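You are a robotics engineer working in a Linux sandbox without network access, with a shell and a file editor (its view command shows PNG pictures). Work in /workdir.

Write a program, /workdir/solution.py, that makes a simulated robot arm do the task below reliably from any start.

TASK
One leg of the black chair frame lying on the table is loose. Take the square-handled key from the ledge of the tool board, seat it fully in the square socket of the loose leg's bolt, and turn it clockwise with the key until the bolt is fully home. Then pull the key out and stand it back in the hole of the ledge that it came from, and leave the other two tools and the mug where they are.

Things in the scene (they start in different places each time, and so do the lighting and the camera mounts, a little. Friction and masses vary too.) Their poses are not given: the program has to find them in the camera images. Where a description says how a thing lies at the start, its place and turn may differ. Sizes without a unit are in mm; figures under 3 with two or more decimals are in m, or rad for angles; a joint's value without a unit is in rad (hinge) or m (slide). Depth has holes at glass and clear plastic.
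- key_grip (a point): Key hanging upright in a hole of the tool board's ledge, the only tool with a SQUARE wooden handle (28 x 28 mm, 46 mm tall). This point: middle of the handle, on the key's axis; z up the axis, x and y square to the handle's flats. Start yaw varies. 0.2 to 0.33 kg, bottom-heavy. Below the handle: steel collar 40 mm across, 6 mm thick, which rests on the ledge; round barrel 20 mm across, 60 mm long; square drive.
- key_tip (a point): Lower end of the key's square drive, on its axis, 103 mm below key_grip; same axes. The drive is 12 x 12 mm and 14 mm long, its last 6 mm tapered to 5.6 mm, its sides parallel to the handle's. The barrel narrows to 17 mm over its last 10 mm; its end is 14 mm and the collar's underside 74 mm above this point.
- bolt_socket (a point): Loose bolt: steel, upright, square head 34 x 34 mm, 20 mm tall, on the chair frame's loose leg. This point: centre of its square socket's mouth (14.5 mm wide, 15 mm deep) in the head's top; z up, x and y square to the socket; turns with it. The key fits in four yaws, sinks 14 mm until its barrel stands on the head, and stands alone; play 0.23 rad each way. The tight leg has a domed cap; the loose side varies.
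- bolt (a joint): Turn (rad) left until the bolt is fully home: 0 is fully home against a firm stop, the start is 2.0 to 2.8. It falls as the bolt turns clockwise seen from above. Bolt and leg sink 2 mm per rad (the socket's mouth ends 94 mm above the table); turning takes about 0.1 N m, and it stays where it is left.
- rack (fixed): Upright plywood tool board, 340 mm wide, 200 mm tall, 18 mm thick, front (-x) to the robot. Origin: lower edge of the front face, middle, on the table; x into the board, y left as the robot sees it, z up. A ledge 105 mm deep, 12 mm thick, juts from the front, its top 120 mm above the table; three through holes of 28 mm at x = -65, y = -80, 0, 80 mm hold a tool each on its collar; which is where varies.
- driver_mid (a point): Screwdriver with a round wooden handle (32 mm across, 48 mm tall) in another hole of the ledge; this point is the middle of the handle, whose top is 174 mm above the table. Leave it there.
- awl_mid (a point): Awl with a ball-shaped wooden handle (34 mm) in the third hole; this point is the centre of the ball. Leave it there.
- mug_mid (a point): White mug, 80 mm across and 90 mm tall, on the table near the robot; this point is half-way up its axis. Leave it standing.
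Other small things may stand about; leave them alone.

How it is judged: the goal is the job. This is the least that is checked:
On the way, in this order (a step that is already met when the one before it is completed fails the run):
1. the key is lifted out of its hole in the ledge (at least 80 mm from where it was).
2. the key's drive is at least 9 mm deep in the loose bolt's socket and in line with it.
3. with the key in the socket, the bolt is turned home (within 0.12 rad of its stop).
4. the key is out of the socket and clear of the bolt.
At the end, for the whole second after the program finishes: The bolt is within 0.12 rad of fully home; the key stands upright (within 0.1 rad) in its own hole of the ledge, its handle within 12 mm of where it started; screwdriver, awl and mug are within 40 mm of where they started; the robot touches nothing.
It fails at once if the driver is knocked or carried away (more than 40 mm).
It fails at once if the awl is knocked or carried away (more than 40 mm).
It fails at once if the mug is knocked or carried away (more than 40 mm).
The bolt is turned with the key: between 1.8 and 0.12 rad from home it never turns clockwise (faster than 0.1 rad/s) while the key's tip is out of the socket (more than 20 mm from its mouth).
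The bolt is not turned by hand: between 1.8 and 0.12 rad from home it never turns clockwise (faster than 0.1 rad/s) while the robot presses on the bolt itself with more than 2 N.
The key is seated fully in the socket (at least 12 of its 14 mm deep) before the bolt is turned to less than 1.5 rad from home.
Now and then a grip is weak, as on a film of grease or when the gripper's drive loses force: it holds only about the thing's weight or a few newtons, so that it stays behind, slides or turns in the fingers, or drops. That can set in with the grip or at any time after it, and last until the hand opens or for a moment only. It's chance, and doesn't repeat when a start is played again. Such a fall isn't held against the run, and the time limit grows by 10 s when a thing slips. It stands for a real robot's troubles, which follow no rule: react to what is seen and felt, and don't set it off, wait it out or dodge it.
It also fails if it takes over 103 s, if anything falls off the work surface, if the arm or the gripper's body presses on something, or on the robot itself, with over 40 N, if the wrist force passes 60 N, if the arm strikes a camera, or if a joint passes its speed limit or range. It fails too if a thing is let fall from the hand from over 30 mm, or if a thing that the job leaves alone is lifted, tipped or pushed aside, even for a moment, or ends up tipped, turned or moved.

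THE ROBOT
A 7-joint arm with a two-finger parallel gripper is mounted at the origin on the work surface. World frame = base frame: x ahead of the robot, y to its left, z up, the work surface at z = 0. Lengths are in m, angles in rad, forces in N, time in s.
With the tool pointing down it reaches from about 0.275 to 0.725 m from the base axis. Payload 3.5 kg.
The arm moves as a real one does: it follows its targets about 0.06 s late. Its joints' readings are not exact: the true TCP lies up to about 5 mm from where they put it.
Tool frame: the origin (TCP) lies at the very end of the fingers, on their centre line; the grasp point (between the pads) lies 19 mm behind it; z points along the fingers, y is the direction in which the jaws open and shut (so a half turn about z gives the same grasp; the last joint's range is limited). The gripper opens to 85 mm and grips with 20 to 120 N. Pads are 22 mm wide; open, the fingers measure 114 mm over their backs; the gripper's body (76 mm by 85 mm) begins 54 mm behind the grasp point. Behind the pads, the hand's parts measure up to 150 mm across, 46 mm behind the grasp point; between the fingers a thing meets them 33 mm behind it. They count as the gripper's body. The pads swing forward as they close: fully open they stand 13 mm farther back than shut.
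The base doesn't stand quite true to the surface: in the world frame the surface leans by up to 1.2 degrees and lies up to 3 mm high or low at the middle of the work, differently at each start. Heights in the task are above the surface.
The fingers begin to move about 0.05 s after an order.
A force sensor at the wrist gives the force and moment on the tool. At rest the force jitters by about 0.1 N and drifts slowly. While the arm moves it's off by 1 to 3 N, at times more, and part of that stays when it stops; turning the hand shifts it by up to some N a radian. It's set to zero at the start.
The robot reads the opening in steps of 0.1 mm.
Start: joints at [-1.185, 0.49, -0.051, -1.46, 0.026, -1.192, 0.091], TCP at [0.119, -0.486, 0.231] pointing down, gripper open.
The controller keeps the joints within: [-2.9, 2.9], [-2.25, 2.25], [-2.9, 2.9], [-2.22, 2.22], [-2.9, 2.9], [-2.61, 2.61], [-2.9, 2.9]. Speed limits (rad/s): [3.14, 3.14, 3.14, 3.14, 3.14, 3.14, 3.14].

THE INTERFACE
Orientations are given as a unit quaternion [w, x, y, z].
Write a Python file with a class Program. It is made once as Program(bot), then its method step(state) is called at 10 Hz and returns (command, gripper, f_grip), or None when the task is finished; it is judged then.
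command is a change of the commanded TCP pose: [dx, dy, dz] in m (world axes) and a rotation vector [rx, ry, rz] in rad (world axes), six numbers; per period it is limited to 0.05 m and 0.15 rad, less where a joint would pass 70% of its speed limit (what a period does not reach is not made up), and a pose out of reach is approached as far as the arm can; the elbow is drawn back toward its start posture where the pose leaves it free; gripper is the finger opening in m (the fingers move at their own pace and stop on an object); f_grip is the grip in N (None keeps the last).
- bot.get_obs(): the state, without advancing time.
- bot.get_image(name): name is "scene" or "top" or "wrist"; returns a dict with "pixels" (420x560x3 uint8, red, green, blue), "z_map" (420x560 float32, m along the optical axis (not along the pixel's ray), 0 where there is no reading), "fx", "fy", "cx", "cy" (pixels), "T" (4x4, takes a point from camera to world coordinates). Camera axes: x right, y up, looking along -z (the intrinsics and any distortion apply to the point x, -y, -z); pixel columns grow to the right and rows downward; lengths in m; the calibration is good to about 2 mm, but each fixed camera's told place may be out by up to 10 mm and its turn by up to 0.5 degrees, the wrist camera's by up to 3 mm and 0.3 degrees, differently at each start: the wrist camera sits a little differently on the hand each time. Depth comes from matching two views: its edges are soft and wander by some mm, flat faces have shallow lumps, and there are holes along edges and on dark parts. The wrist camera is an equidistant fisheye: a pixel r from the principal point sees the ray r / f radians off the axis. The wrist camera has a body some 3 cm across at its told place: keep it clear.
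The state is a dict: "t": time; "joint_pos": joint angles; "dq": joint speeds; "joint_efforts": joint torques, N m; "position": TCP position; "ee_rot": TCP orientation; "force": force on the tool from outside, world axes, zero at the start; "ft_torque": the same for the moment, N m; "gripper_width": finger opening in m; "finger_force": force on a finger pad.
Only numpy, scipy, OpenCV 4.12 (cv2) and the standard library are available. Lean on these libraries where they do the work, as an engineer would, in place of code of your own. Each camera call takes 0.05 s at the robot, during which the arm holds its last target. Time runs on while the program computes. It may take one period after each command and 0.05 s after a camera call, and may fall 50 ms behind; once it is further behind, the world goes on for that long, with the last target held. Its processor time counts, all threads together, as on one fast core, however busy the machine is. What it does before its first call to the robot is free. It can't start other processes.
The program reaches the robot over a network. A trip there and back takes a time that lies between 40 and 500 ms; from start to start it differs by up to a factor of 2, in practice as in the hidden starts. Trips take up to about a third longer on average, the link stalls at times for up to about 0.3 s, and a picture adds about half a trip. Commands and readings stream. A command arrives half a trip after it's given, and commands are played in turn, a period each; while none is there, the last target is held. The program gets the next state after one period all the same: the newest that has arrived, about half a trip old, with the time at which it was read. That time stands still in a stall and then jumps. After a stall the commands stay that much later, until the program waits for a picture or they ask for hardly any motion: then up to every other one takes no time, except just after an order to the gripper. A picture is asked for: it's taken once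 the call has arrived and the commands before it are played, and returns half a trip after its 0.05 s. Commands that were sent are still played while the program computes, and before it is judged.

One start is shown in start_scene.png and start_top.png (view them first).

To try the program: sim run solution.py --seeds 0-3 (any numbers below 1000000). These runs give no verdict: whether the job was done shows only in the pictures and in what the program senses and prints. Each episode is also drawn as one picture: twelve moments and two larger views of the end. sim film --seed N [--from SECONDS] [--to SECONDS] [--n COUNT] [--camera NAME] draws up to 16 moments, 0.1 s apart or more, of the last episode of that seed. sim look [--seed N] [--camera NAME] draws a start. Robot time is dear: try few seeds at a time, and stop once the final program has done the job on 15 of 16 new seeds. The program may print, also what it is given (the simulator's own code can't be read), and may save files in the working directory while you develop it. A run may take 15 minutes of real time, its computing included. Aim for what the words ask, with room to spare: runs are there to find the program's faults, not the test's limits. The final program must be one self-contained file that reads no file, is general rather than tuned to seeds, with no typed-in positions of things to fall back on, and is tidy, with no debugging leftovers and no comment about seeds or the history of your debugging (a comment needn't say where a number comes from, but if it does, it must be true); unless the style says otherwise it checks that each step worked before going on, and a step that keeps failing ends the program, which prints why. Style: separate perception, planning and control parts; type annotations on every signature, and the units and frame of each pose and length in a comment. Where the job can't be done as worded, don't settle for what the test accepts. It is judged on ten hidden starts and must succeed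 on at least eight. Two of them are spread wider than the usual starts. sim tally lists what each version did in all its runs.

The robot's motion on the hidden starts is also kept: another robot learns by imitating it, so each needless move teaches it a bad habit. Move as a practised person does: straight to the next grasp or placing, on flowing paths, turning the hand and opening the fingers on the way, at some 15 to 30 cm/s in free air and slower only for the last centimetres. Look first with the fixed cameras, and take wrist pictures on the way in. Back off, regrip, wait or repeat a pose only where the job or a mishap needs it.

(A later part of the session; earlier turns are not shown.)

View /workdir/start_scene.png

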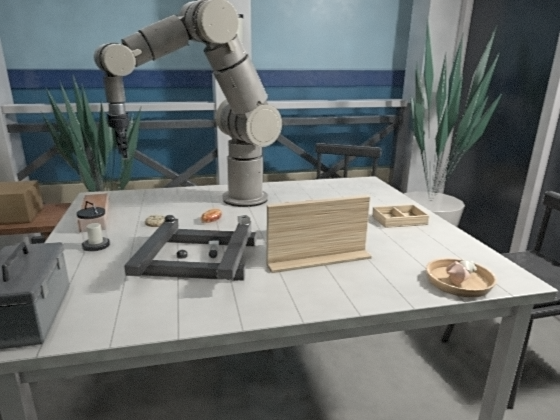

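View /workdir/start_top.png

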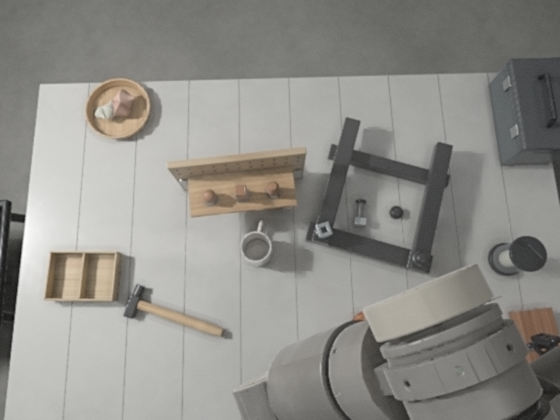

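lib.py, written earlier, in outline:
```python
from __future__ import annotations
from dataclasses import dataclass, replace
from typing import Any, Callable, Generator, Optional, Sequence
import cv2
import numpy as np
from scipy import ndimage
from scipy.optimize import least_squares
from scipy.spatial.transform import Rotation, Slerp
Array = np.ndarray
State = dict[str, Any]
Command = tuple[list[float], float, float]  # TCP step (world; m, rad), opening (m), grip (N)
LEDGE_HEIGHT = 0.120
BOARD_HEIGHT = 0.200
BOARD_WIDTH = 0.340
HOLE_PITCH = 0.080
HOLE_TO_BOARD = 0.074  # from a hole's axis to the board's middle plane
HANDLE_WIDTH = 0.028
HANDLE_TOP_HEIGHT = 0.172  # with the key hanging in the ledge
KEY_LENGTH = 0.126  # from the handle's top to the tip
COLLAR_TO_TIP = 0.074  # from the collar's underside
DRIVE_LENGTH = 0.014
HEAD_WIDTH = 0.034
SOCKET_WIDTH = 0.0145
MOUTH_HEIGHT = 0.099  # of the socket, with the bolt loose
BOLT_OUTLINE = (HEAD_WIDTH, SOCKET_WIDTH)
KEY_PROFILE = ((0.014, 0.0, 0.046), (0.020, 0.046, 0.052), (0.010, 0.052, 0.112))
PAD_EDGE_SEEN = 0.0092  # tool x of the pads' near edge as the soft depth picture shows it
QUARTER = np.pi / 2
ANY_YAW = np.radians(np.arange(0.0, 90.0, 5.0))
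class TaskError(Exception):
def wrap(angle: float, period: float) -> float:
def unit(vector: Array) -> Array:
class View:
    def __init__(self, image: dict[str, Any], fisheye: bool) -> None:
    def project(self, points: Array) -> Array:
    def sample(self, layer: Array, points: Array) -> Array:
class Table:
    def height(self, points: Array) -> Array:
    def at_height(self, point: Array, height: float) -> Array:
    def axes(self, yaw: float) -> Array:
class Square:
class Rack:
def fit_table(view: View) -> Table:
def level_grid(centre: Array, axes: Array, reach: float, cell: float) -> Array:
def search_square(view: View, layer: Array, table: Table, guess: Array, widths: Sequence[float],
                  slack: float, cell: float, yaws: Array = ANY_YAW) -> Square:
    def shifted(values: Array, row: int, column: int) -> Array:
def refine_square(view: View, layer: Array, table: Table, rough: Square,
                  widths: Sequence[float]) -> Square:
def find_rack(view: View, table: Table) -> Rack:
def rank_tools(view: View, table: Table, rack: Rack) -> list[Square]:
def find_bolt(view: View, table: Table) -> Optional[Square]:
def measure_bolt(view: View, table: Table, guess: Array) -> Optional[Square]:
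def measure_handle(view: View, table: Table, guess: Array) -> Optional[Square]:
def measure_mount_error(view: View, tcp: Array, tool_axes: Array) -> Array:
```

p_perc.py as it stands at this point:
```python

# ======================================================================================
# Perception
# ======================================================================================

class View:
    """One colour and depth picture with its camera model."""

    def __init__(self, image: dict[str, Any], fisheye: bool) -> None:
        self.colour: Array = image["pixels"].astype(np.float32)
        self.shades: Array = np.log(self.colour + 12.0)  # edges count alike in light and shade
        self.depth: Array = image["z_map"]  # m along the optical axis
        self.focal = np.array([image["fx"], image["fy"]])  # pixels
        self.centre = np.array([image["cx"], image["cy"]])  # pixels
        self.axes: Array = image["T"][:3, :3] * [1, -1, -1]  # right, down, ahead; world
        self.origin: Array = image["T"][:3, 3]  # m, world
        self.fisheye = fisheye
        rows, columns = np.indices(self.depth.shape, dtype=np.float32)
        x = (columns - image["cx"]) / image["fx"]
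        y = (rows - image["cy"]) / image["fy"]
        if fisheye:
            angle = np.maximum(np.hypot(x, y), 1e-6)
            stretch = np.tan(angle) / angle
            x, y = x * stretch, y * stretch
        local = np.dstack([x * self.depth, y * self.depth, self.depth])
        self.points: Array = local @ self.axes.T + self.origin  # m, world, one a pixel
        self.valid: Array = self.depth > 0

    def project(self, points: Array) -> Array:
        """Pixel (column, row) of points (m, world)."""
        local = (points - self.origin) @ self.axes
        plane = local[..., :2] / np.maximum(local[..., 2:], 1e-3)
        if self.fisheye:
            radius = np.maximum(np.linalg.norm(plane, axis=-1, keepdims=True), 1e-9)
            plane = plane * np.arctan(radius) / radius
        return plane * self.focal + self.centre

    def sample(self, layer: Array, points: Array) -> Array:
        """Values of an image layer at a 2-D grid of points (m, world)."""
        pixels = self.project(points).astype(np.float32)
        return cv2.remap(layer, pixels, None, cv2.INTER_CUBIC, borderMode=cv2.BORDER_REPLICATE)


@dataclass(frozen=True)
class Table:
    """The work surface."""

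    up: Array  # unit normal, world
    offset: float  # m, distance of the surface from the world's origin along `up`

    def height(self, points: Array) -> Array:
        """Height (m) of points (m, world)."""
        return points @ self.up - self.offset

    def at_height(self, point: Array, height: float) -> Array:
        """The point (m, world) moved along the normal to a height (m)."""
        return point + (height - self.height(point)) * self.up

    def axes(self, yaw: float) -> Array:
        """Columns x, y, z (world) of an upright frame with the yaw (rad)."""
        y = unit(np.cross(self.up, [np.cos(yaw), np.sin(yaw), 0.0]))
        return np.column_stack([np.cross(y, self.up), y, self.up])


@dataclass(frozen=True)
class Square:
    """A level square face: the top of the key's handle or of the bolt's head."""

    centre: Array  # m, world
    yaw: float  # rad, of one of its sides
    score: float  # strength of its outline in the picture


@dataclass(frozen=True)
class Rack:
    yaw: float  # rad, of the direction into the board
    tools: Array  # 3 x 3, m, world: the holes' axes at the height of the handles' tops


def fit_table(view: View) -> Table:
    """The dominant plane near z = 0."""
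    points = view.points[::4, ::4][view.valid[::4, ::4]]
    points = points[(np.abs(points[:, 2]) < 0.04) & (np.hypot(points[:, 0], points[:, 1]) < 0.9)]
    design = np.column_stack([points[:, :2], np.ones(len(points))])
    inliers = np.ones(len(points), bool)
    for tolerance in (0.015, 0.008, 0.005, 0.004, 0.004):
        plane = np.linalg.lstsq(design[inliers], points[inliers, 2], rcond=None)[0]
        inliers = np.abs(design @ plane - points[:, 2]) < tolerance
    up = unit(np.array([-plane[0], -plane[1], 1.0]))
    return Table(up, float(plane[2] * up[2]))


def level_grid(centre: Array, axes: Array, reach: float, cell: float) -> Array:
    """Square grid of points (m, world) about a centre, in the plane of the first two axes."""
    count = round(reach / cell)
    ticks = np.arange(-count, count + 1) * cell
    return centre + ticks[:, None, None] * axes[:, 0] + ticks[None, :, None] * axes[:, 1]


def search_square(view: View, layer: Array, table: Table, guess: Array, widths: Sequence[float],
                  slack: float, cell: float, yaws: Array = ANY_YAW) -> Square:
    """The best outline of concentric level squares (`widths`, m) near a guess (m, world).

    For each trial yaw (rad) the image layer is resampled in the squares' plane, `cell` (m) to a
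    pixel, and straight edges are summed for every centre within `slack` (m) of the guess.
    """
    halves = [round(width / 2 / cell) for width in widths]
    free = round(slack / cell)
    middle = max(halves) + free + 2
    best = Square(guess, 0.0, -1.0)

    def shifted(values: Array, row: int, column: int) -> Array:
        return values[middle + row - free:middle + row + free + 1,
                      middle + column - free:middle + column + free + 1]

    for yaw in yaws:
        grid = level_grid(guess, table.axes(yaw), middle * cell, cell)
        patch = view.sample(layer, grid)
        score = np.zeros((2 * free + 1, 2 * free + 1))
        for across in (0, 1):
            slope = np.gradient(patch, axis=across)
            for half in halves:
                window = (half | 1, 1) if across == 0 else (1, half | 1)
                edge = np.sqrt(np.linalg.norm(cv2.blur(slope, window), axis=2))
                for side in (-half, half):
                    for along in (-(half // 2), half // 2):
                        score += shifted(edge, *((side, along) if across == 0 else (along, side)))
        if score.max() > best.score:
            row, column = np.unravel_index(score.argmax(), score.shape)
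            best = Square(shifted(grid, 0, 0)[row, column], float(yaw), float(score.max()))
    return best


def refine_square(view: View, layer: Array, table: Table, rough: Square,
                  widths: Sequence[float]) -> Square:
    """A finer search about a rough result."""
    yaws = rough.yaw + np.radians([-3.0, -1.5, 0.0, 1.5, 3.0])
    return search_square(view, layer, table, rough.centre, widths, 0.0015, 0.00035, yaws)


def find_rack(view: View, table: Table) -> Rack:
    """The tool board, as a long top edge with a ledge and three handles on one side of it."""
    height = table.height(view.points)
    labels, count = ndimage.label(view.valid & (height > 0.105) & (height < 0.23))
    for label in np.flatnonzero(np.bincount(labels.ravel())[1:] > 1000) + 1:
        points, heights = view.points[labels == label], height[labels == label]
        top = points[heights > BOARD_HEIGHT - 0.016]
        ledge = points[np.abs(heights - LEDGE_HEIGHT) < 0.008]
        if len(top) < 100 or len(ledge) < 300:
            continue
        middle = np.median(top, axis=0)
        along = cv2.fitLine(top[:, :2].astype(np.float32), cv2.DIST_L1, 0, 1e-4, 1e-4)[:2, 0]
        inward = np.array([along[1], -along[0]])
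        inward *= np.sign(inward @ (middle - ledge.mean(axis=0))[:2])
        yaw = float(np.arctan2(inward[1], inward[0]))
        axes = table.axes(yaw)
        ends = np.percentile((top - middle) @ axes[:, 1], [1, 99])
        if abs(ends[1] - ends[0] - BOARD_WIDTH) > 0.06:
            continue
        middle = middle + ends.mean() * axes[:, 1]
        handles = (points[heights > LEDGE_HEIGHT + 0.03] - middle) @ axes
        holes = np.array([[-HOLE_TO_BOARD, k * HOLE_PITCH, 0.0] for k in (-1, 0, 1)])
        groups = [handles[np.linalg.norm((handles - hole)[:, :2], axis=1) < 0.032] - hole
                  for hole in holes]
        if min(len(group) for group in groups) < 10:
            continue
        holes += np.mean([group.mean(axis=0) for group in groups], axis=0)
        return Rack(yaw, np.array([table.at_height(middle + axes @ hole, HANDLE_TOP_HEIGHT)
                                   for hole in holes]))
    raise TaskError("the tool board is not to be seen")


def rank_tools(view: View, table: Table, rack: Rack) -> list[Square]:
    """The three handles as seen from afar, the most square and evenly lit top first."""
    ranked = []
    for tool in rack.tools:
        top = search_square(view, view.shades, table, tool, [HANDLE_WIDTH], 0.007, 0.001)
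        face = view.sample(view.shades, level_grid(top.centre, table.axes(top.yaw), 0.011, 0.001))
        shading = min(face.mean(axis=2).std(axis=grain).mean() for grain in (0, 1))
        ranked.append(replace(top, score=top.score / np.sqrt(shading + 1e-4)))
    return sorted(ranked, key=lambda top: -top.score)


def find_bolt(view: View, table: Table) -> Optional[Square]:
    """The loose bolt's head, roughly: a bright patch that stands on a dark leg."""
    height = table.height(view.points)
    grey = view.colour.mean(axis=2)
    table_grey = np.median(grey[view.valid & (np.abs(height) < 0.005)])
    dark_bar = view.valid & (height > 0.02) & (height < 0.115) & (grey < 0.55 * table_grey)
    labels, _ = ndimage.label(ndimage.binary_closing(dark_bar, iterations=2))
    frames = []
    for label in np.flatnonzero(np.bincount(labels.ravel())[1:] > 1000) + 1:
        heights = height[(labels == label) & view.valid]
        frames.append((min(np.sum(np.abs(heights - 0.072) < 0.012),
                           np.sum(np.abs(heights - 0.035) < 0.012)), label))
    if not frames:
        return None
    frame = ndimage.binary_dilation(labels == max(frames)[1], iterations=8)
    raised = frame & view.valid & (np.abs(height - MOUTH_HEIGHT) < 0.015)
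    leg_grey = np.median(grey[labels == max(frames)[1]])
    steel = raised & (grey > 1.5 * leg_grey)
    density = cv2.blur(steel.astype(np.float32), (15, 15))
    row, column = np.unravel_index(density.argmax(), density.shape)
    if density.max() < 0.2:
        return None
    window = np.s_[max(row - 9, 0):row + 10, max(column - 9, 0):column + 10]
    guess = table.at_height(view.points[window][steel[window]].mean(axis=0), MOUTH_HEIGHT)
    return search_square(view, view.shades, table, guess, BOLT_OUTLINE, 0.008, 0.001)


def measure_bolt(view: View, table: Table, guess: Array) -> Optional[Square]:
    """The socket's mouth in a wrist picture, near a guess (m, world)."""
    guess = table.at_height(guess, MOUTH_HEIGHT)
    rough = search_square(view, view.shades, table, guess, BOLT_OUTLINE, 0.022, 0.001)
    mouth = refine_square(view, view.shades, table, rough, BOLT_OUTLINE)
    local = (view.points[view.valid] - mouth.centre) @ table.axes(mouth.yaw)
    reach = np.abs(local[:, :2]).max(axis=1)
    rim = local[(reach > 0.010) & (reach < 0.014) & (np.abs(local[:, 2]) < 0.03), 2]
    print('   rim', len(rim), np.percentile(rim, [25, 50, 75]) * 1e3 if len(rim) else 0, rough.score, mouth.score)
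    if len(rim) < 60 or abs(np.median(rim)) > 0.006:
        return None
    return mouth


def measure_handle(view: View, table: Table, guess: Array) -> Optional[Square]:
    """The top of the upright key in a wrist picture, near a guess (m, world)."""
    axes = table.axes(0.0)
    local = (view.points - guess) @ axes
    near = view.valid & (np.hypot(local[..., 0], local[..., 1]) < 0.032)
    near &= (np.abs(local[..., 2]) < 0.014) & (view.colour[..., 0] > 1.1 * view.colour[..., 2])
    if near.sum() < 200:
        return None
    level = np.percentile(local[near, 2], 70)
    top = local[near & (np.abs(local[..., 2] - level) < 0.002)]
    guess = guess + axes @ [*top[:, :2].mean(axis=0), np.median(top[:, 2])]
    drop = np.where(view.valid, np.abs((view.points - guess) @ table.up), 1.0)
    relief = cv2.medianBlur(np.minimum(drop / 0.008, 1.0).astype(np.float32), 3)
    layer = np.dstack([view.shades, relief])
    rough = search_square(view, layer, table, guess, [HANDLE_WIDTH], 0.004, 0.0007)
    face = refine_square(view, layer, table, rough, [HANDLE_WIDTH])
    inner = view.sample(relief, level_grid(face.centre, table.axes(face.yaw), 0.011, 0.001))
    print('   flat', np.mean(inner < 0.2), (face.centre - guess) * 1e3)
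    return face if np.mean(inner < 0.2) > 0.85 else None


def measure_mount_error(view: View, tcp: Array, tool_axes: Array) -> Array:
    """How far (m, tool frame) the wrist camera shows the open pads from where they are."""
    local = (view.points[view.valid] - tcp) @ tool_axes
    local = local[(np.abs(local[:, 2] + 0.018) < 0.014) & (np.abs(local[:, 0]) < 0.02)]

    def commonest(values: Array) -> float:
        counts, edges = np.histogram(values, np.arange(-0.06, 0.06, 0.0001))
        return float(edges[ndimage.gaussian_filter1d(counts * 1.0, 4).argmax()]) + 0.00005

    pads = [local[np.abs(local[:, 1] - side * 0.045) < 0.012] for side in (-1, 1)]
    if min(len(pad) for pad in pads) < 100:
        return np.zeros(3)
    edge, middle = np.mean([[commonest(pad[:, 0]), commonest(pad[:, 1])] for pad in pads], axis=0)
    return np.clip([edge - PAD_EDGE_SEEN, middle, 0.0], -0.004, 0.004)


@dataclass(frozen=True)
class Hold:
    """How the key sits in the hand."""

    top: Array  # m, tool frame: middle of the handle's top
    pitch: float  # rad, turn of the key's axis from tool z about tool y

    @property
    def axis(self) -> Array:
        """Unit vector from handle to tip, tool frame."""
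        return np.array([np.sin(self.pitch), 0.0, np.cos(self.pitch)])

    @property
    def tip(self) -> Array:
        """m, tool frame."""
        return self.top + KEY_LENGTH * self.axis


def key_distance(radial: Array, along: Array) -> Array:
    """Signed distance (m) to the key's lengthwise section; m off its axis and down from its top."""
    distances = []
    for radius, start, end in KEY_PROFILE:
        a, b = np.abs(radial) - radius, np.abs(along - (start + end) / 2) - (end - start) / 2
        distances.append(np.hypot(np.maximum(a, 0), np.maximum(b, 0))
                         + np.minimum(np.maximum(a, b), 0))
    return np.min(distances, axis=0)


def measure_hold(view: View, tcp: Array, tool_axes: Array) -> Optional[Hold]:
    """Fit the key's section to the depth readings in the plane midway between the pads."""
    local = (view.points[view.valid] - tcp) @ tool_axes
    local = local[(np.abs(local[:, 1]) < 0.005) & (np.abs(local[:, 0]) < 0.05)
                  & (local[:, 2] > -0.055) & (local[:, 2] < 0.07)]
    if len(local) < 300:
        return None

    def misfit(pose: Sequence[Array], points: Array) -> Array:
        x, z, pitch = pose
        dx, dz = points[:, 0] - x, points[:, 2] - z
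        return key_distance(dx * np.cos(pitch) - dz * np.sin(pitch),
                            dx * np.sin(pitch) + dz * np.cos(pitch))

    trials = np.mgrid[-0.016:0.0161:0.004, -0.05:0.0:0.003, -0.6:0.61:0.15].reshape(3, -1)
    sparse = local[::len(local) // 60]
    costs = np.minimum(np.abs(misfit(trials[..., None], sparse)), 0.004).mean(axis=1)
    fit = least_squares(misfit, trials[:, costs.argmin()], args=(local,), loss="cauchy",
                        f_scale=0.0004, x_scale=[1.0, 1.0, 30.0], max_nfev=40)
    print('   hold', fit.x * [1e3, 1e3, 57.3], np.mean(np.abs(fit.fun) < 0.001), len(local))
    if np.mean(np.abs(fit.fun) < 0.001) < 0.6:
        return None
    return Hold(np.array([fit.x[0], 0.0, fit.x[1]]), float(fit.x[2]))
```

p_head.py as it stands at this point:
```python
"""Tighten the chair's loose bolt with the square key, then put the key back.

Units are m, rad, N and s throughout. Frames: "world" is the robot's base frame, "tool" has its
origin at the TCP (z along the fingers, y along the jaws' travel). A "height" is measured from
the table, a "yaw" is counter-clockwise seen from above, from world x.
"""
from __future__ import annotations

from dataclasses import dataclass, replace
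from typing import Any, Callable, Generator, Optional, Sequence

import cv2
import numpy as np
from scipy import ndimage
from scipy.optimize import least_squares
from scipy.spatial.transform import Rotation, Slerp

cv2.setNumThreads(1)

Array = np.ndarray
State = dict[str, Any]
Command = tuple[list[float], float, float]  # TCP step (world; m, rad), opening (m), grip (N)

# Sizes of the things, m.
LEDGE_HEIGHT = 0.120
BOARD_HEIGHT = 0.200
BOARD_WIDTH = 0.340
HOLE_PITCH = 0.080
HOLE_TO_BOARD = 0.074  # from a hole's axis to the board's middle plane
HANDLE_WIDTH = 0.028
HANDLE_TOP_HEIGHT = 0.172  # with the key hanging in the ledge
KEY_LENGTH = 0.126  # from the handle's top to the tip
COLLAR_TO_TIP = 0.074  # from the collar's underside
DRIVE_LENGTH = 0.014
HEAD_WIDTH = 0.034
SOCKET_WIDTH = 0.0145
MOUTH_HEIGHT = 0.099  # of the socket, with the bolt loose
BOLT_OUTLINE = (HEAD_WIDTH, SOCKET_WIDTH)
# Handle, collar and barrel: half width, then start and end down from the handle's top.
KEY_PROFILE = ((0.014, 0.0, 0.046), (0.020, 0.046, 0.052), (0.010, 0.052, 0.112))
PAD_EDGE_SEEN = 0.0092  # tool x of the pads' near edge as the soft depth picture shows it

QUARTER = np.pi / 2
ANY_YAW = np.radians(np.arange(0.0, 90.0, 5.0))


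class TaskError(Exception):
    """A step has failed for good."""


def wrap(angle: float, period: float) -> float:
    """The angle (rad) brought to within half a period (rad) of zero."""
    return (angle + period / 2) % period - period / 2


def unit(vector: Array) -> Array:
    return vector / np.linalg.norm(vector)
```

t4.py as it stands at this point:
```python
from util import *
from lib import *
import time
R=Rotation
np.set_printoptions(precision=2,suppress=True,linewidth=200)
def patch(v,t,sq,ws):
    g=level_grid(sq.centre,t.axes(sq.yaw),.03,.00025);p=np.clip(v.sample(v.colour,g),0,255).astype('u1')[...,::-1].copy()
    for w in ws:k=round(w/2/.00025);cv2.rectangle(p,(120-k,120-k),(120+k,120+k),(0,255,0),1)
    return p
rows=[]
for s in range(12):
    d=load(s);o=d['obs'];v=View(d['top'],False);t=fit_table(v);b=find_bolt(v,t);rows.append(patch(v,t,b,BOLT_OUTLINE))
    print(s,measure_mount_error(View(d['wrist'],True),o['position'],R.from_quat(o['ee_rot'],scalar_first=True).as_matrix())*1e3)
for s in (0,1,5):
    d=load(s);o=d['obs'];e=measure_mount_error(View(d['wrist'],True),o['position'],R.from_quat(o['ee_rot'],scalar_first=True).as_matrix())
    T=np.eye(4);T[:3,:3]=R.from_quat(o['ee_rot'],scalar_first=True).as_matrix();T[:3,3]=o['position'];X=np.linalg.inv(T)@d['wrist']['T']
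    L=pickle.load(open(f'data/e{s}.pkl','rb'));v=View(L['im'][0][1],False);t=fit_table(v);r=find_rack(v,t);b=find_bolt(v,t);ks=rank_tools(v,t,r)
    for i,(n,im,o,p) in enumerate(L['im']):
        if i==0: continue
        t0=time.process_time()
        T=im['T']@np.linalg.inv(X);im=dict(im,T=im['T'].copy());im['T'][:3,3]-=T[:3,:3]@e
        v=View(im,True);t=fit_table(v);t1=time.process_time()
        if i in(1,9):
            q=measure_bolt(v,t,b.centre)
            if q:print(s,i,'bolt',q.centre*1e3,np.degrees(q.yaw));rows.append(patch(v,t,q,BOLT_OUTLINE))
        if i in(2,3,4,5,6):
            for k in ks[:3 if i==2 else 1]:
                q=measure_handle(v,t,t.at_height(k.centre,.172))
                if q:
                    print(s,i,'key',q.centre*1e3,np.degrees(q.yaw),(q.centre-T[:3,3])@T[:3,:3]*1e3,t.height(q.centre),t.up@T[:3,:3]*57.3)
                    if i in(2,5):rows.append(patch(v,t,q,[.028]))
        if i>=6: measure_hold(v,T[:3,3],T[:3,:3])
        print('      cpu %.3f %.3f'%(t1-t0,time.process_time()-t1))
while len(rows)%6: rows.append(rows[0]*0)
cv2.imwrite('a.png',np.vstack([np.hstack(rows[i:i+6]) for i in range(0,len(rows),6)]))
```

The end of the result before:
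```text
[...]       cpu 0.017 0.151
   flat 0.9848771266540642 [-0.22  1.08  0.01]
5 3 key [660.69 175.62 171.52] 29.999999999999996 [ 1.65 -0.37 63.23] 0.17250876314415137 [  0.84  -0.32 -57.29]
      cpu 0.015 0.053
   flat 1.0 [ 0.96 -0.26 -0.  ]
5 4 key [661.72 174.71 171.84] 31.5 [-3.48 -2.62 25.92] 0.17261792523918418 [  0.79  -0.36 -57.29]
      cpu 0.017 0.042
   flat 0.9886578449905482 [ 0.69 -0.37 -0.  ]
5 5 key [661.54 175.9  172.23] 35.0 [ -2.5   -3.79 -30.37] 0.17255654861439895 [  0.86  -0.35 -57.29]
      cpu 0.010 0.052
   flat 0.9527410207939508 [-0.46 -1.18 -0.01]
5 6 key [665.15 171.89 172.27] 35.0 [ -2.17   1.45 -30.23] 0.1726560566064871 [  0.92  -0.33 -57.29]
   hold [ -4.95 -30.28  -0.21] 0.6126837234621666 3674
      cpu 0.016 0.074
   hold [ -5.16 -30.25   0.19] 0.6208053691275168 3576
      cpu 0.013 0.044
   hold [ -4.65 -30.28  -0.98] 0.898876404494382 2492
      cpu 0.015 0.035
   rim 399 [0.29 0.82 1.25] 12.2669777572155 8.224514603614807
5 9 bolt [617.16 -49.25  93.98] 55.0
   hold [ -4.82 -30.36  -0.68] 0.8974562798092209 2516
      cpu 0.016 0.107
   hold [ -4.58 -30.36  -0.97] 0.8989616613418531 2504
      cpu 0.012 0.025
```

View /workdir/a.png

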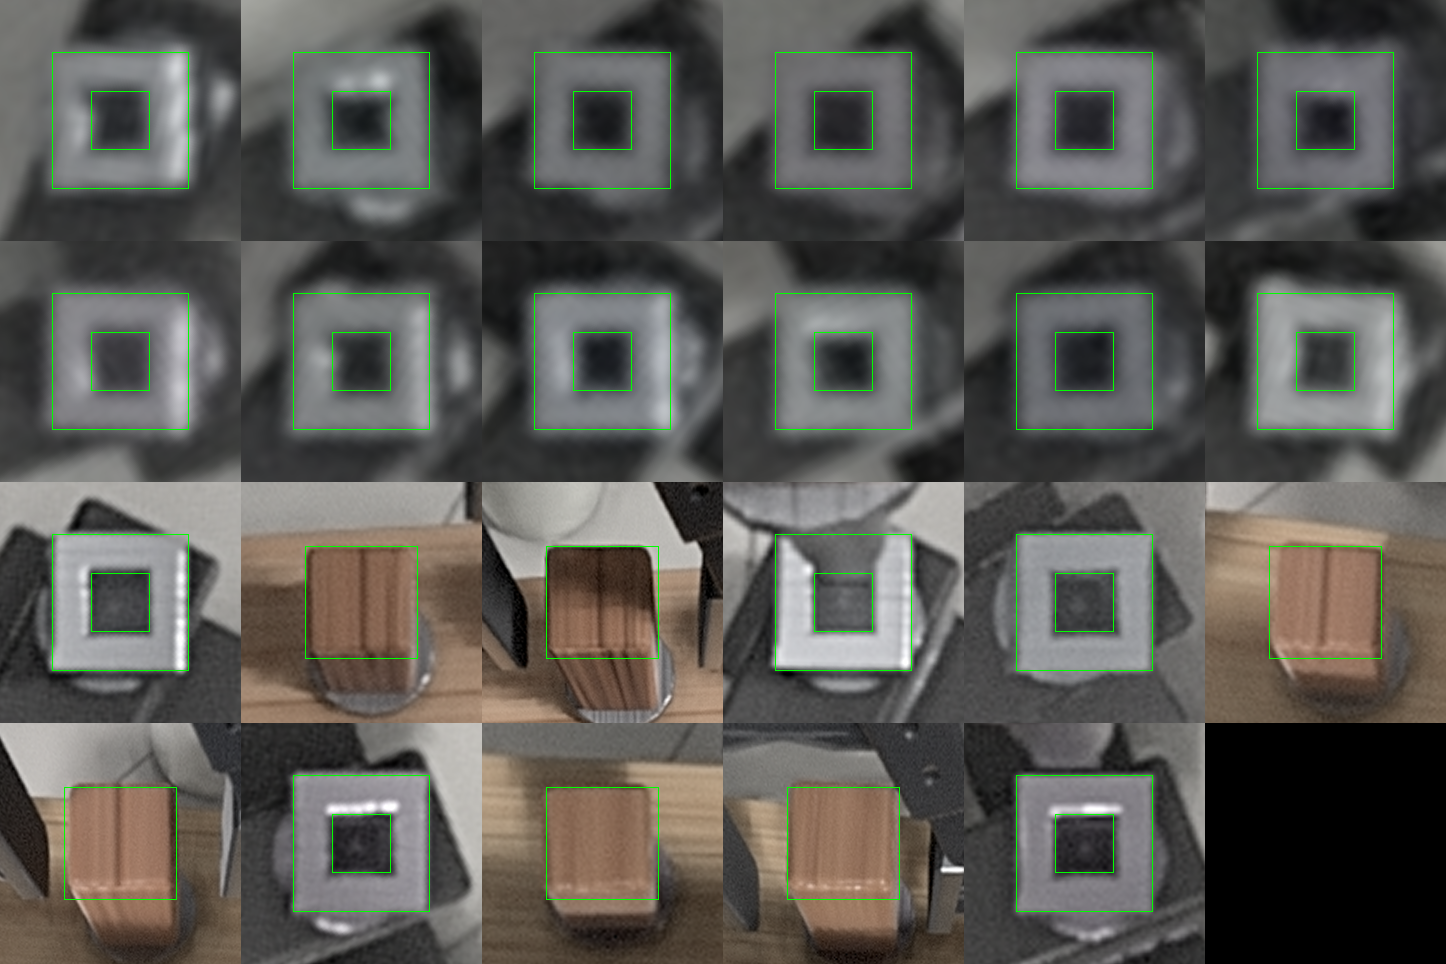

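```bash
cd /workdir; python3 - <<'E'
s=open('p_perc.py').read()
s=s.replace('''    def __init__(self, image: dict[str, Any], fisheye: bool) -> None:
''','''    def __init__(self, image: Image, fisheye: bool) -> None:
''')
s=s.replace("relief = cv2.medianBlur(np.minimum(drop / 0.008, 1.0).astype(np.float32), 3)","relief = cv2.medianBlur(np.clip(drop / 0.003 - 0.3, 0.0, 1.0).astype(np.float32), 3)")
s=s.replace("guess, [HANDLE_WIDTH], 0.004, 0.0007)","guess, [HANDLE_FLAT], 0.004, 0.0007)").replace("rough, [HANDLE_WIDTH])","rough, [HANDLE_FLAT])")
s=s.replace("inner < 0.2","inner < 0.25")
s+='''
class WristCamera:
    """Wrist pictures, corrected for the mount's error and for the scale of the depth readings."""

    def __init__(self, image: Image, state: State) -> None:
        """`image` and `state` are taken at rest, with the fingers wide open."""
        tool = np.eye(4)
        tool[:3, :3] = Rotation.from_quat(state["ee_rot"], scalar_first=True).as_matrix()
        tool[:3, 3] = state["position"]
        self.tool_in_camera = np.linalg.inv(image["T"]) @ tool
        self.open_hand = image
        self.depth_scale = 1.0
        self.mount_error = np.zeros(3)  # m, tool frame

    def tool_pose(self, image: Image) -> tuple[Array, Array]:
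        """The TCP (m) and the tool's axes (columns) when the picture was taken; world."""
        tool = image["T"] @ self.tool_in_camera
        return tool[:3, 3], tool[:3, :3]

    def view(self, image: Image) -> View:
        pose = image["T"].copy()
        pose[:3, 3] -= self.tool_pose(image)[1] @ self.mount_error
        return View({**image, "T": pose, "z_map": image["z_map"] * self.depth_scale}, fisheye=True)

    def calibrate(self, image: Image, rack: Rack) -> None:
        """Take the depth scale from the ledge's known height, then the mount from the pads."""
        view = self.view(image)
        table = fit_table(view)
        points = view.points[::2, ::2][view.valid[::2, ::2]]
        heights = table.height(points[np.linalg.norm(points - rack.tools[1], axis=1) < 0.12])
        ledge = heights[np.abs(heights - LEDGE_HEIGHT) < 0.004]
        if len(ledge) > 500:
            self.depth_scale *= LEDGE_HEIGHT / float(np.median(ledge))
        self.mount_error += measure_mount_error(self.view(self.open_hand),
                                                *self.tool_pose(self.open_hand))

'''
open('p_perc.py','w').write(s)
h=open('p_head.py').read()
h=h.replace("State = dict[str, Any]\n","State = dict[str, Any]\nImage = dict[str, Any]\n").replace("HANDLE_TOP_HEIGHT =","HANDLE_FLAT = 0.0266  # the handle's top inside its rounded edges\nHANDLE_TOP_HEIGHT =")
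open('p_head.py','w').write(h)
t=open('t4.py').read()
t=t.replace("    for i,(n,im,o,p) in","    C=WristCamera(d['wrist'],o);C.calibrate(L['im'][2][1],r);print('CAL',C.depth_scale,C.mount_error*1e3)\n    for i,(n,im,o,p) in").replace(";im=dict(im,T=im['T'].copy());im['T'][:3,3]-=T[:3,:3]@e","").replace("v=View(im,True);t=fit","v=C.view(im);t=fit")
open('t4.py','w').write(t)
E
cat p_head.py p_perc.py > lib.py;OMP_NUM_THREADS=1 python3 t4.py | grep -v "cpu\|flat" | tail -n +13
cat > kin.py <<'E'
import pickle,numpy as np,glob
from scipy.spatial.transform import Rotation as R
from scipy.optimize import least_squares
np.set_printoptions(precision=4,suppress=True,linewidth=200)
S=[s for f in glob.glob('data/e?.pkl') for s,_,_ in pickle.load(open(f,'rb'))['st'][::3]]
Q=np.array([s['joint_pos'] for s in S]);P=np.array([s['position'] for s in S]);O=R.from_quat([s['ee_rot'] for s in S],scalar_first=True)
import itertools
for sg in itertools.product((1,-1),repeat=3):
    ax=np.array([[0,0,1],[0,sg[0],0],[0,0,1],[0,sg[1],0],[0,0,1],[0,sg[2],0],[0,0,1]],float)
    r=R.identity(len(Q));Rs=[]
    for j in range(7): r=r*R.from_rotvec(Q[:,j,None]*ax[j]);Rs.append(r)
    d=r.inv()*O;e=(d*d.mean().inv()).magnitude().max();print(sg,e,d.mean().as_rotvec())
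    if e<.02:
        A=np.concatenate([np.tile([[0],[0],[1.]],(len(Q),1,1))]+[Rs[j].as_matrix() for j in (1,2,3,4,5,6)],2).reshape(-1,19)
        x=np.linalg.lstsq(A,P.ravel(),rcond=1e-6)[0];print(x[0],x[1:].reshape(-1,3),abs(A@x-P.ravel()).max())
E
python3 kin.py
```

```text
CAL 1.0091367982595971 [-0.75  0.2   0.  ]
   rim 407 [-1.67 -1.19 -0.71] 11.702414572238922 8.629052251577377
0 1 bolt [ 460.51 -409.58   98.73] 6.5
0 2 key [545.7  318.95 179.16] 29.999999999999996 [-5.38 -3.16 64.57] 0.17152912909897594 [  0.51  -0.14 -57.3 ]
0 3 key [545.81 318.64 179.2 ] 29.999999999999996 [-5.87 -3.95 64.26] 0.17149280835735364 [  0.47  -0.07 -57.3 ]
0 4 key [546.12 319.05 179.3 ] 29.999999999999996 [ 0.86  0.58 26.29] 0.1715435284881577 [  0.37  -0.06 -57.3 ]
0 5 key [545.92 319.71 179.34] 29.999999999999996 [  1.23  -0.1  -29.71] 0.1714938040376332 [  0.41  -0.08 -57.3 ]
0 6 key [547.04 319.78 179.43] 29.999999999999996 [  1.83   0.33 -29.68] 0.17154814888744982 [  0.5   -0.08 -57.3 ]
   hold [  0.12 -29.76  -0.14] 0.6445334859759588 3494
   hold [  0.08 -29.76  -0.14] 0.6538119252447345 3371
   hold [  0.3  -29.81  -0.83] 0.9016260162601626 2460
   rim 308 [-1.62 -1.11 -0.56] 10.556909933686256 7.166123293340206
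0 9 bolt [ 459.89 -410.66   98.89] 6.5
   hold [  0.25 -29.77  -0.87] 0.8978844589096827 2458
   hold [  0.41 -29.82  -1.09] 0.8914100486223663 2468
CAL 1.00032051599625 [-0.55 -2.9   0.  ]
   rim 423 [-0.52 -0.06  0.53] 9.814909279346466 6.7520003616809845
1 1 bolt [ 467.82 -395.11  101.5 ] 61.49999999999999
1 2 key [532.58 262.65 172.15] 48.5 [-6.75 13.6  59.32] 0.1716688649045202 [  1.21  -0.54 -57.28]
1 3 key [532.48 262.87 172.17] 50.0 [-6.48 12.9  59.41] 0.17168630240561938 [  1.17  -0.55 -57.29]
1 4 key [532.66 262.49 172.17] 48.5 [ 2.65  0.84 26.53] 0.17160064952391177 [  1.1   -0.57 -57.29]
1 5 key [532.6  264.13 172.28] 50.0 [  4.48  -0.21 -29.52] 0.171670373628738 [  1.14  -0.58 -57.29]
1 6 key [534.14 263.65 172.35] 50.0 [  4.71   0.96 -29.42] 0.1716619958431401 [  1.22  -0.54 -57.28]
   hold [  2.7  -29.54  -0.83] 0.65304931426904 3427
   hold [  2.48 -29.51  -0.35] 0.6491071428571429 3360
   hold [  2.78 -29.55  -1.17] 0.9009046052631579 2432
   rim 185 [-22.99 -21.26 -18.12] 5.817711725831032 3.676839016377926
   hold [  2.81 -29.47  -1.11] 0.9040424663127807 2449
   hold [  2.86 -29.5   -1.29] 0.9036095159967186 2438
CAL 0.994593901364781 [ 2.45 -0.1   0.  ]
   rim 421 [-0.2   0.39  0.88] 11.802175760269165 7.831140100955963
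5 1 bolt [616.87 -47.43  96.08] 55.0
5 2 key [660.52 175.32 172.69] 33.49999999999999 [ 0.91  0.61 61.91] 0.1716454393597679 [  0.88  -0.35 -57.29]
5 3 key [659.97 174.73 172.62] 33.49999999999999 [ 0.6   0.02 62.1 ] 0.17157131926854938 [  0.84  -0.32 -57.29]
5 4 key [661.19 174.38 172.75] 29.999999999999996 [-4.09 -2.67 24.99] 0.17168580882675222 [  0.79  -0.36 -57.29]
5 5 key [661.44 174.95 172.82] 33.49999999999999 [ -3.1   -3.08 -30.99] 0.17162872594166115 [  0.86  -0.35 -57.29]
5 6 key [664.71 172.   172.88] 36.5 [ -2.46   1.1  -30.85] 0.17172647990951154 [  0.92  -0.33 -57.29]
   hold [ -4.97 -30.91  -0.11] 0.6141157382368848 3698
   hold [ -5.18 -30.88   0.31] 0.6209005002779322 3598
   hold [ -4.64 -30.92  -0.94] 0.9019529693104823 2509
   rim 411 [-0.16  0.29  0.75] 12.527654469013214 8.345466315746307
5 9 bolt [617.37 -49.    96.16] 55.0
   hold [ -4.83 -31.    -0.61] 0.9024101145792177 2531
   hold [ -4.59 -30.99  -0.89] 0.8955520254169976 2518
(1, 1, 1) 1.6989872691418553 [-1.6848 -0.6258  2.5767]
(1, 1, -1) 2.795722078013051 [2.5521 0.3284 1.3595]
(1, -1, 1) 3.0962650732941612 [3.064  0.283  0.6336]
(1, -1, -1) 7.42977393126851e-16 [-0.      0.      3.1416]
0.3447099999999949 [[-0.      0.1194  0.2083]
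 [ 0.     -0.0497  0.2083]
 [-0.     -0.0497  0.1656]
 [ 0.     -0.038   0.1656]
 [ 0.     -0.038   0.1805]
 [-0.     -0.      0.1805]] 1.5543122344752192e-15
(-1, 1, 1) 0.055887667352637074 [-0.0333  0.0386  3.1412]
(-1, 1, -1) 3.092063810920757 [-3.0427 -0.2746  0.6046]
(-1, -1, 1) 2.786334145207181 [-2.5426 -0.3036  1.3316]
(-1, -1, -1) 1.7151978281119191 [-1.6506 -0.6519 -2.5685]
```

```bash
cd /workdir; cat > p_plan.py <<'E'

# ======================================================================================
# Planning
#
# A pose is six numbers: the TCP (m, world), the yaw of tool x (rad; not wrapped, so that it
# tells how far the wrist is wound) and the tool's lean from straight down (x and y of a
# rotation vector, rad, world).
# ======================================================================================

FREE_SPEED = 0.28  # m/s
NEAR_SPEED = 0.13  # m/s, beside things
TURN_SPEED = 1.35  # rad/s
ACCELERATION = 0.6  # m/s^2
GRIP_DEPTH = 0.038  # m, from the handle's top down to the TCP
HANDLE_LOOK = 0.055  # m, of the TCP above the handle's top
BOLT_LOOK = 0.100  # m, of the tip above the socket; any lower, the key hides the bolt
NOMINAL_HOLD = Hold(np.array([0.0, 0.0, -GRIP_DEPTH]), 0.0)
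TOOL_DOWN = Rotation.from_rotvec([np.pi, 0.0, 0.0])


@dataclass(frozen=True)
class Waypoint:
    pose: Array
    speed: float = FREE_SPEED  # m/s, on the way to it
    rounding: float = 0.0  # m, how far before and after it the corner is cut


def rotation_of(pose: Array) -> Rotation:
    """Tool to world."""
    return (Rotation.from_rotvec([pose[4], pose[5], 0.0])
            * Rotation.from_rotvec([0.0, 0.0, pose[3]]) * TOOL_DOWN)


def pose_of(tcp: Array, rotation: Rotation, near_yaw: float) -> Array:
    """The pose for a TCP (m, world) and a tool rotation, with its yaw near a given one (rad)."""
    lean = Rotation.align_vectors(rotation.apply([0.0, 0.0, -1.0]), [0.0, 0.0, 1.0])[0]
    yaw = (lean.inv() * rotation * TOOL_DOWN.inv()).as_rotvec()[2]
    return np.array([*tcp, near_yaw + wrap(yaw - near_yaw, 2 * np.pi), *lean.as_rotvec()[:2]])


def moved(pose: Array, shift: Array) -> Array:
    """The pose shifted (m, world)."""
    return pose + np.append(shift, np.zeros(3))


def key_pose(table: Table, tip: Array, yaw: float, hold: Hold = NOMINAL_HOLD) -> Array:
    """The pose that holds the key upright with its tip at a point (m, world) and a yaw (rad)."""
    rotation = (Rotation.from_matrix(table.axes(yaw)) * TOOL_DOWN
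                * Rotation.from_rotvec([0.0, -hold.pitch, 0.0]))
    return pose_of(tip - rotation.apply(hold.tip), rotation, yaw)


def grasp_pose(table: Table, top: Array, yaw: float) -> Array:
    """The pose that grasps the upright key, given its handle's top (m, world) and a yaw (rad)."""
    return key_pose(table, top - KEY_LENGTH * table.up, yaw)


def flats_yaw(square: Square, wish: float) -> float:
    """The yaw (rad) square to the flats that is nearest to the one wished for."""
    return wish + wrap(square.yaw - wish, QUARTER)


def wound_back_yaw(mouth: Square) -> float:
    """The yaw (rad) square to the socket that leaves the last joint room for the whole turn."""
    return flats_yaw(mouth, np.arctan2(mouth.centre[1], mouth.centre[0]) + 1.5)


def round_the_base(start: Array, end: Array) -> list[Waypoint]:
    """A waypoint that keeps a move between two poses away from the robot's base, if needed."""
    line = np.linspace(start, end, 21)
    radii = np.hypot(line[:, 0], line[:, 1])
    if radii.min() > min(0.36, radii[0] - 0.01, radii[-1] - 0.01):
        return []
    via = line[radii.argmin()]
    via[:2] *= 0.42 / radii.min()
    return [Waypoint(via, rounding=0.3)]


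def rack_gate(table: Table, rack: Rack, hole: Array, bolt: Array, yaw: float, hold: Hold) -> Array:
    """The pose before and above a hole from which the key passes over everything to the bolt.

    `hole` and `bolt` are points (m, world), `yaw` (rad) is the hand's.
    """
    inward = table.axes(rack.yaw)[:, 0]
    behind_board = (bolt - hole) @ inward > 0.02
    height = BOARD_HEIGHT + (0.035 if behind_board else 0.005)
    return key_pose(table, table.at_height(hole - 0.035 * inward, height), yaw, hold)


def trajectory(start: Array, waypoints: Sequence[Waypoint], end_speed: float = 0.0) -> Array:
    """Poses, one a period, from rest through rounded corners to the last waypoint (m/s there)."""
    def length(steps: Array) -> Array:
        turn = np.linalg.norm(steps[..., 3:], axis=-1) * FREE_SPEED / TURN_SPEED
        return np.maximum(np.linalg.norm(steps[..., :3], axis=-1), turn) + 1e-9

    corners = [start] + [waypoint.pose for waypoint in waypoints]
    share = np.linspace(0.0, 1.0, 41)[1:, None]
    path, limits = [start[None]], [np.array([FREE_SPEED])]
    for index, waypoint in enumerate(waypoints, 1):
        corner, after = corners[index], corners[min(index + 1, len(waypoints))]
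        back, ahead = path[-1][-1] - corner, after - corner
        room = 0.0 if index == len(waypoints) else waypoint.rounding
        entry = corner + back * min(room / length(back), 0.9)
        leave = corner + ahead * min(room / length(ahead), 0.7)
        path.append(path[-1][-1] + share * (entry - path[-1][-1]))
        limits.append(np.full(len(share), waypoint.speed))
        if room > 0.0:
            path.append((1 - share) ** 2 * entry + 2 * share * (1 - share) * corner
                        + share ** 2 * leave)
            limits.append(np.linspace(waypoint.speed, waypoints[index].speed, len(share)))
    poses, speed = np.concatenate(path), np.concatenate(limits)
    steps = np.diff(poses, axis=0)
    lengths = length(steps)
    bends = np.linalg.norm(np.diff(steps[:, :3] / lengths[:, None], axis=0), axis=1)
    speed[1:-1] = np.minimum(speed[1:-1], np.sqrt(1.5 * ACCELERATION * lengths[1:] / (bends + 1e-9)))
    speed[0], speed[-1] = 0.0, end_speed
    for i in range(len(lengths)):
        speed[i + 1] = min(speed[i + 1], np.sqrt(speed[i] ** 2 + 2 * ACCELERATION * lengths[i]))
    for i in reversed(range(len(lengths))):
        speed[i] = min(speed[i], np.sqrt(speed[i + 1] ** 2 + 2 * ACCELERATION * lengths[i]))
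    times = np.append(0.0, np.cumsum(2 * lengths / (speed[:-1] + speed[1:] + 1e-9)))
    ticks = np.linspace(0.0, times[-1], int(times[-1] / PERIOD) + 2)
    samples = np.column_stack([np.interp(ticks, times, column) for column in poses.T])
    if end_speed == 0.0:  # a soft landing, so that the arm is at rest when the last pose is played
        samples = np.vstack([samples, samples[-1]])
        samples[1:-1] = (samples[:-2] + 4 * samples[1:-1] + samples[2:]) / 6
    return samples[1:]

E
cat > p_ctrl.py <<'E'

# ======================================================================================
# Control
# ======================================================================================

OPENING = 0.054  # m, around the handle
GRIP = 60.0  # N
CREEP_SPEED = 0.016  # m/s, where contact is expected
PRESS = 6.0  # N, counts as contact
STOP_TORQUE = 0.45  # N m, counts as the bolt's stop
THREAD_PITCH = 0.002  # m/rad
PLAY = 0.23  # rad, each way between drive and socket
ATTEMPTS = 4

Steps = Generator[Command, None, Any]


class KeyLost(Exception):
    """The key is no longer between the fingers."""


class Arm:
    """Turns poses into commands and keeps track of the commanded pose."""

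    def __init__(self, state: State) -> None:
        self.state = state
        self.target = np.zeros(6)
        self.target = self.measured()
        self.opening = OPENING  # m
        self.grip = GRIP  # N
        self.holding = False
        self.rest_force = np.zeros(3)  # N, world

    def measured(self) -> Array:
        rotation = Rotation.from_quat(self.state["ee_rot"], scalar_first=True)
        return pose_of(self.state["position"], rotation, self.target[3])

    def force(self) -> Array:
        """Contact force on the tool (N, world)."""
        return self.state["force"] - self.rest_force

    def rezero(self, state: State) -> None:
        """Take pose and force from a reading at rest in free air."""
        self.state = state
        self.target = self.measured()
        self.rest_force = state["force"]

    def command(self, pose: Array) -> Steps:
        """One period's move to a pose."""
        turn = (rotation_of(pose) * rotation_of(self.target).inv()).as_rotvec()
        step = [*(pose[:3] - self.target[:3]), *turn]
        self.target = pose
        yield step, self.opening, self.grip
        if self.holding and self.state["gripper_width"] < 0.6 * HANDLE_WIDTH:
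            self.holding = False
            raise KeyLost

    def follow(self, waypoints: Sequence[Waypoint], end_speed: float = 0.0) -> Steps:
        for pose in trajectory(self.target, waypoints, end_speed):
            yield from self.command(pose)

    def wait(self, done: Callable[[], bool], seconds: float) -> Steps:
        """Hold still until a condition is met; returns whether it was."""
        for _ in range(round(seconds / PERIOD)):
            if done():
                return True
            yield from self.command(self.target)
        return done()

    def give_way(self, up: Array) -> Array:
        """A step (m, world) that eases the sideways contact force."""
        force = self.force()
        sideways = force - (force @ up) * up
        size = np.linalg.norm(sideways) + 1e-9
        return sideways / size * np.clip((size - 3.0) * 4e-5, 0.0, 0.0005)

    def creep_down(self, up: Array, distance: float) -> Steps:
        """Sink along `up` by at most a distance (m) until contact; returns whether it was felt.

        The target never leads the readings by much, which bounds the force on a slow link.
        """
        goal = self.target[:3] @ up - distance
        for _ in range(round(3 * distance / CREEP_SPEED / PERIOD) + 10):
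            if self.force() @ up > PRESS:
                return True
            left = self.target[:3] @ up - goal
            lead = (self.state["position"] - self.target[:3]) @ up
            if left < 1e-6 and lead < 0.0006:
                break
            step = np.clip(min(left, 0.0045 - lead), 0.0, CREEP_SPEED * PERIOD)
            yield from self.command(moved(self.target, self.give_way(up) - step * up))
        return False

    def close(self) -> Steps:
        """Close on the handle; returns whether it is between the pads."""
        self.opening, self.grip = 0.0, GRIP
        yield from self.wait(lambda: self.state["gripper_width"] < HANDLE_WIDTH + 0.001, 1.5)
        self.holding = abs(self.state["gripper_width"] - HANDLE_WIDTH) < 0.006
        return self.holding

    def release(self) -> Steps:
        self.opening, self.holding = OPENING, False
        yield from self.wait(lambda: self.state["gripper_width"] > HANDLE_WIDTH + 0.006, 1.5)


class Program:
    """The job, step by step."""

    def __init__(self, bot: Any) -> None:
        self.bot = bot
        self.steps = self.run()
        self.arm = Arm(bot.get_obs())

    def step(self, state: State) -> Optional[Command]:
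        self.arm.state = state
        try:
            return next(self.steps, None)
        except TaskError as error:
            print(f"Stopped: {error}")
            return None

    def look(self, calibrate: bool = False) -> tuple[View, Table, Array, Array]:
        """A wrist picture, the table in it, and the TCP and tool axes (world) when it was taken."""
        image = self.bot.get_image("wrist")
        self.arm.rezero(self.bot.get_obs())
        if calibrate:
            self.camera.calibrate(image, self.rack)
        view = self.camera.view(image)
        return view, fit_table(view), *self.camera.tool_pose(image)

    def run(self) -> Steps:
        arm = self.arm
        top = View(self.bot.get_image("top"), fisheye=False)
        self.camera = WristCamera(self.bot.get_image("wrist"), self.bot.get_obs())
        table = fit_table(top)
        rack = self.rack = find_rack(top, table)
        key = rank_tools(top, table, rack)[0]
        bolt = find_bolt(top, table)
        over = grasp_pose(table, key.centre + (HANDLE_LOOK + GRIP_DEPTH) * table.up, flats_yaw(key, rack.yaw))
        yield from arm.follow([*round_the_base(arm.target, over), Waypoint(over)])
        view, table, tcp, axes = self.look(True)
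        key = measure_handle(view, table, table.at_height(key.centre, HANDLE_TOP_HEIGHT))
        grasp = grasp_pose(table, key.centre, arm.target[3] + wrap(key.yaw - arm.target[3], QUARTER))
        yield from arm.follow([Waypoint(moved(grasp, (GRIP_DEPTH + 0.012) * table.up), rounding=0.02),
                               Waypoint(grasp, NEAR_SPEED)])
        yield from arm.close()
        self.mark('lift')
        rack_table = table
        look = key_pose(table, bolt.centre + BOLT_LOOK * table.up, wound_back_yaw(bolt))
        gate = rack_gate(table, rack, key.centre, bolt.centre, grasp[3], NOMINAL_HOLD)
        yield from arm.follow([Waypoint(moved(grasp, 0.115 * table.up), 0.2, 0.03), Waypoint(gate, rounding=0.06),
                               *round_the_base(gate, look), Waypoint(look)])
        view, table, tcp, axes = self.look()
        hold = measure_hold(view, tcp, axes)
        mouth = measure_bolt(view, table, bolt.centre)
        yaw = flats_yaw(mouth, arm.target[3])
        up = table.up
        yield from arm.follow([Waypoint(key_pose(table, mouth.centre + 0.035 * up, yaw, hold), rounding=0.025),
                               Waypoint(key_pose(table, mouth.centre + 0.003 * up, yaw, hold), NEAR_SPEED)], CREEP_SPEED)
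        self.mark('creep')
        felt = yield from arm.creep_down(up, 0.003 + DRIVE_LENGTH + 0.003)
        tip = arm.target[:3] + rotation_of(arm.target).apply(hold.tip)
        print('felt', felt, (tip - mouth.centre) * 1e3, (arm.measured() - arm.target) * 1e3)
        self.mark('turn')
        turned, speed = 0.0, 0.0
        zero = arm.state["ft_torque"] @ up
        while arm.state["ft_torque"] @ up - zero < STOP_TORQUE and turned < 3.4:
            lead = arm.measured()[3] - (yaw - turned)
            speed = min(speed + 0.4, np.interp(turned, [1.7, 2.1], [1.2, 0.5]))
            step = np.clip(np.interp(turned, [1.7, 2.1], [0.5, 0.16]) - lead, 0.0, speed * PERIOD)
            turned += step
            sink = THREAD_PITCH * step * (turned > PLAY) - np.clip((arm.force() @ up - PRESS) * 2e-5, -1e-4, 5e-4)
            tip = tip + arm.give_way(up) - sink * up
            yield from arm.command(key_pose(table, tip, yaw - turned, hold))
        print('turned', turned, (tip - mouth.centre) * 1e3)
        self.mark('back')
        yaw = arm.measured()[3] + 0.12
        free = key_pose(table, tip, yaw, hold)
        table = rack_table
        home = key.centre - KEY_LENGTH * table.up
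        gate = rack_gate(table, rack, key.centre, bolt.centre, rack.yaw, hold)
        over = key_pose(table, table.at_height(home, LEDGE_HEIGHT + 0.03), rack.yaw, hold)
        rise = moved(free, (rack_table.height(gate[:3]) - rack_table.height(free[:3])) * up)
        yield from arm.follow([Waypoint(free, rounding=0.003), Waypoint(moved(free, 0.018 * up), 0.06, 0.003), Waypoint(rise, rounding=0.07),
                               *round_the_base(rise, gate), Waypoint(gate, rounding=0.06), Waypoint(over)])
        view, _, tcp, axes = self.look()
        hold = measure_hold(view, tcp, axes)
        self.mark('stow')
        yield from arm.follow([Waypoint(key_pose(table, table.at_height(home, LEDGE_HEIGHT + 0.005), rack.yaw, hold), rounding=0.01),
                               Waypoint(key_pose(table, home + 0.004 * table.up, rack.yaw, hold), NEAR_SPEED)], CREEP_SPEED)
        felt = yield from arm.creep_down(table.up, 0.005)
        print('felt', felt)
        yield from arm.release()
        yield from arm.follow([Waypoint(moved(arm.target, (GRIP_DEPTH + 0.04) * table.up), 0.2)])
        view, _, tcp, axes = self.look()
        end = measure_handle(view, table, key.centre)
        print('end', (end.centre - key.centre) * 1e3)
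E
sed -i 's/^QUARTER = /PERIOD = 0.1  # s\nQUARTER = /' p_head.py
cat > hook.py <<'E'

import pickle as _pk, traceback as _tb
np.set_printoptions(precision=2,suppress=True,linewidth=200)
class _Bot:
    def __init__(s,b,log): s.b=b;s.log=log
    def get_obs(s): return s.b.get_obs()
    def get_image(s,n):
        im=s.b.get_image(n);s.log['im'].append((n,im,s.b.get_obs(),len(s.log['st'])));return im
_P=Program
class Program(_P):
    def __init__(s,bot):
        s.log={'st':[],'im':[],'mark':{}};super().__init__(_Bot(bot,s.log))
    def mark(s,n): s.log['mark'][len(s.log['st'])]=n
    def step(s,st):
        f=s.steps;names=[]
        while f is not None and f.gi_frame is not None: names.append(f.gi_code.co_name);f=f.gi_yieldfrom
        s.log['st'].append((st,s.arm.target.copy(),'/'.join(names[1:-1]),s.arm.rest_force))
        try: r=super().step(st)
        except Exception: print(_tb.format_exc()[-700:]);r=None
        if r is None:
            fn='/workdir/data/r_%d.pkl'%int(abs(s.log['im'][0][1]['T'][0,3])*1e8);_pk.dump(s.log,open(fn,'wb'));print(fn)
        return r
E
cat > go.sh <<'E'
#!/bin/bash
cd /workdir; cat p_head.py p_perc.py p_plan.py p_ctrl.py > lib.py; cat lib.py hook.py $2 > dev.py
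sim run dev.py --seeds $1 > last.log; grep -v "data/r_\|drawn" last.log
python3 - <<'P'
import re,os
for blk in re.split(r'(?m)^(?=seed \d+:)',open('last.log').read()):
    m=re.match(r'seed (\d+):',blk);f=re.search(r'/workdir/data/r_\d+.pkl',blk)
    if m and f: os.rename(f[0],f'data/r{m[1]}.pkl')
P
E
cat > show.py <<'E'
import sys,pickle,numpy as np
from lib import *
np.set_printoptions(precision=1,suppress=True,linewidth=220,floatmode='fixed')
L=pickle.load(open(f'data/r{sys.argv[1]}.pkl','rb'));a,b=map(float,sys.argv[2:4])
for i,(s,p,n,f0) in enumerate(L['st']):
    if a<=s['t']<=b:
        m=pose_of(s['position'],Rotation.from_quat(s['ee_rot'],scalar_first=True),p[3])
        print('%.2f'%s['t'],p[:3]*1e3,'%.2f'%p[3],'e',(m-p)[:3]*1e3,'%.2f'%(m-p)[3],'F',s['force']-f0,'Tz %.2f w %.1f ff %.0f q7 %.2f'%(s['ft_torque'][2],s['gripper_width']*1e3,s['finger_force'],s['joint_pos'][6]),n,L['mark'].get(i,''))
E
chmod +x go.sh; ./go.sh 0-1; python3 show.py 0 4 30
```

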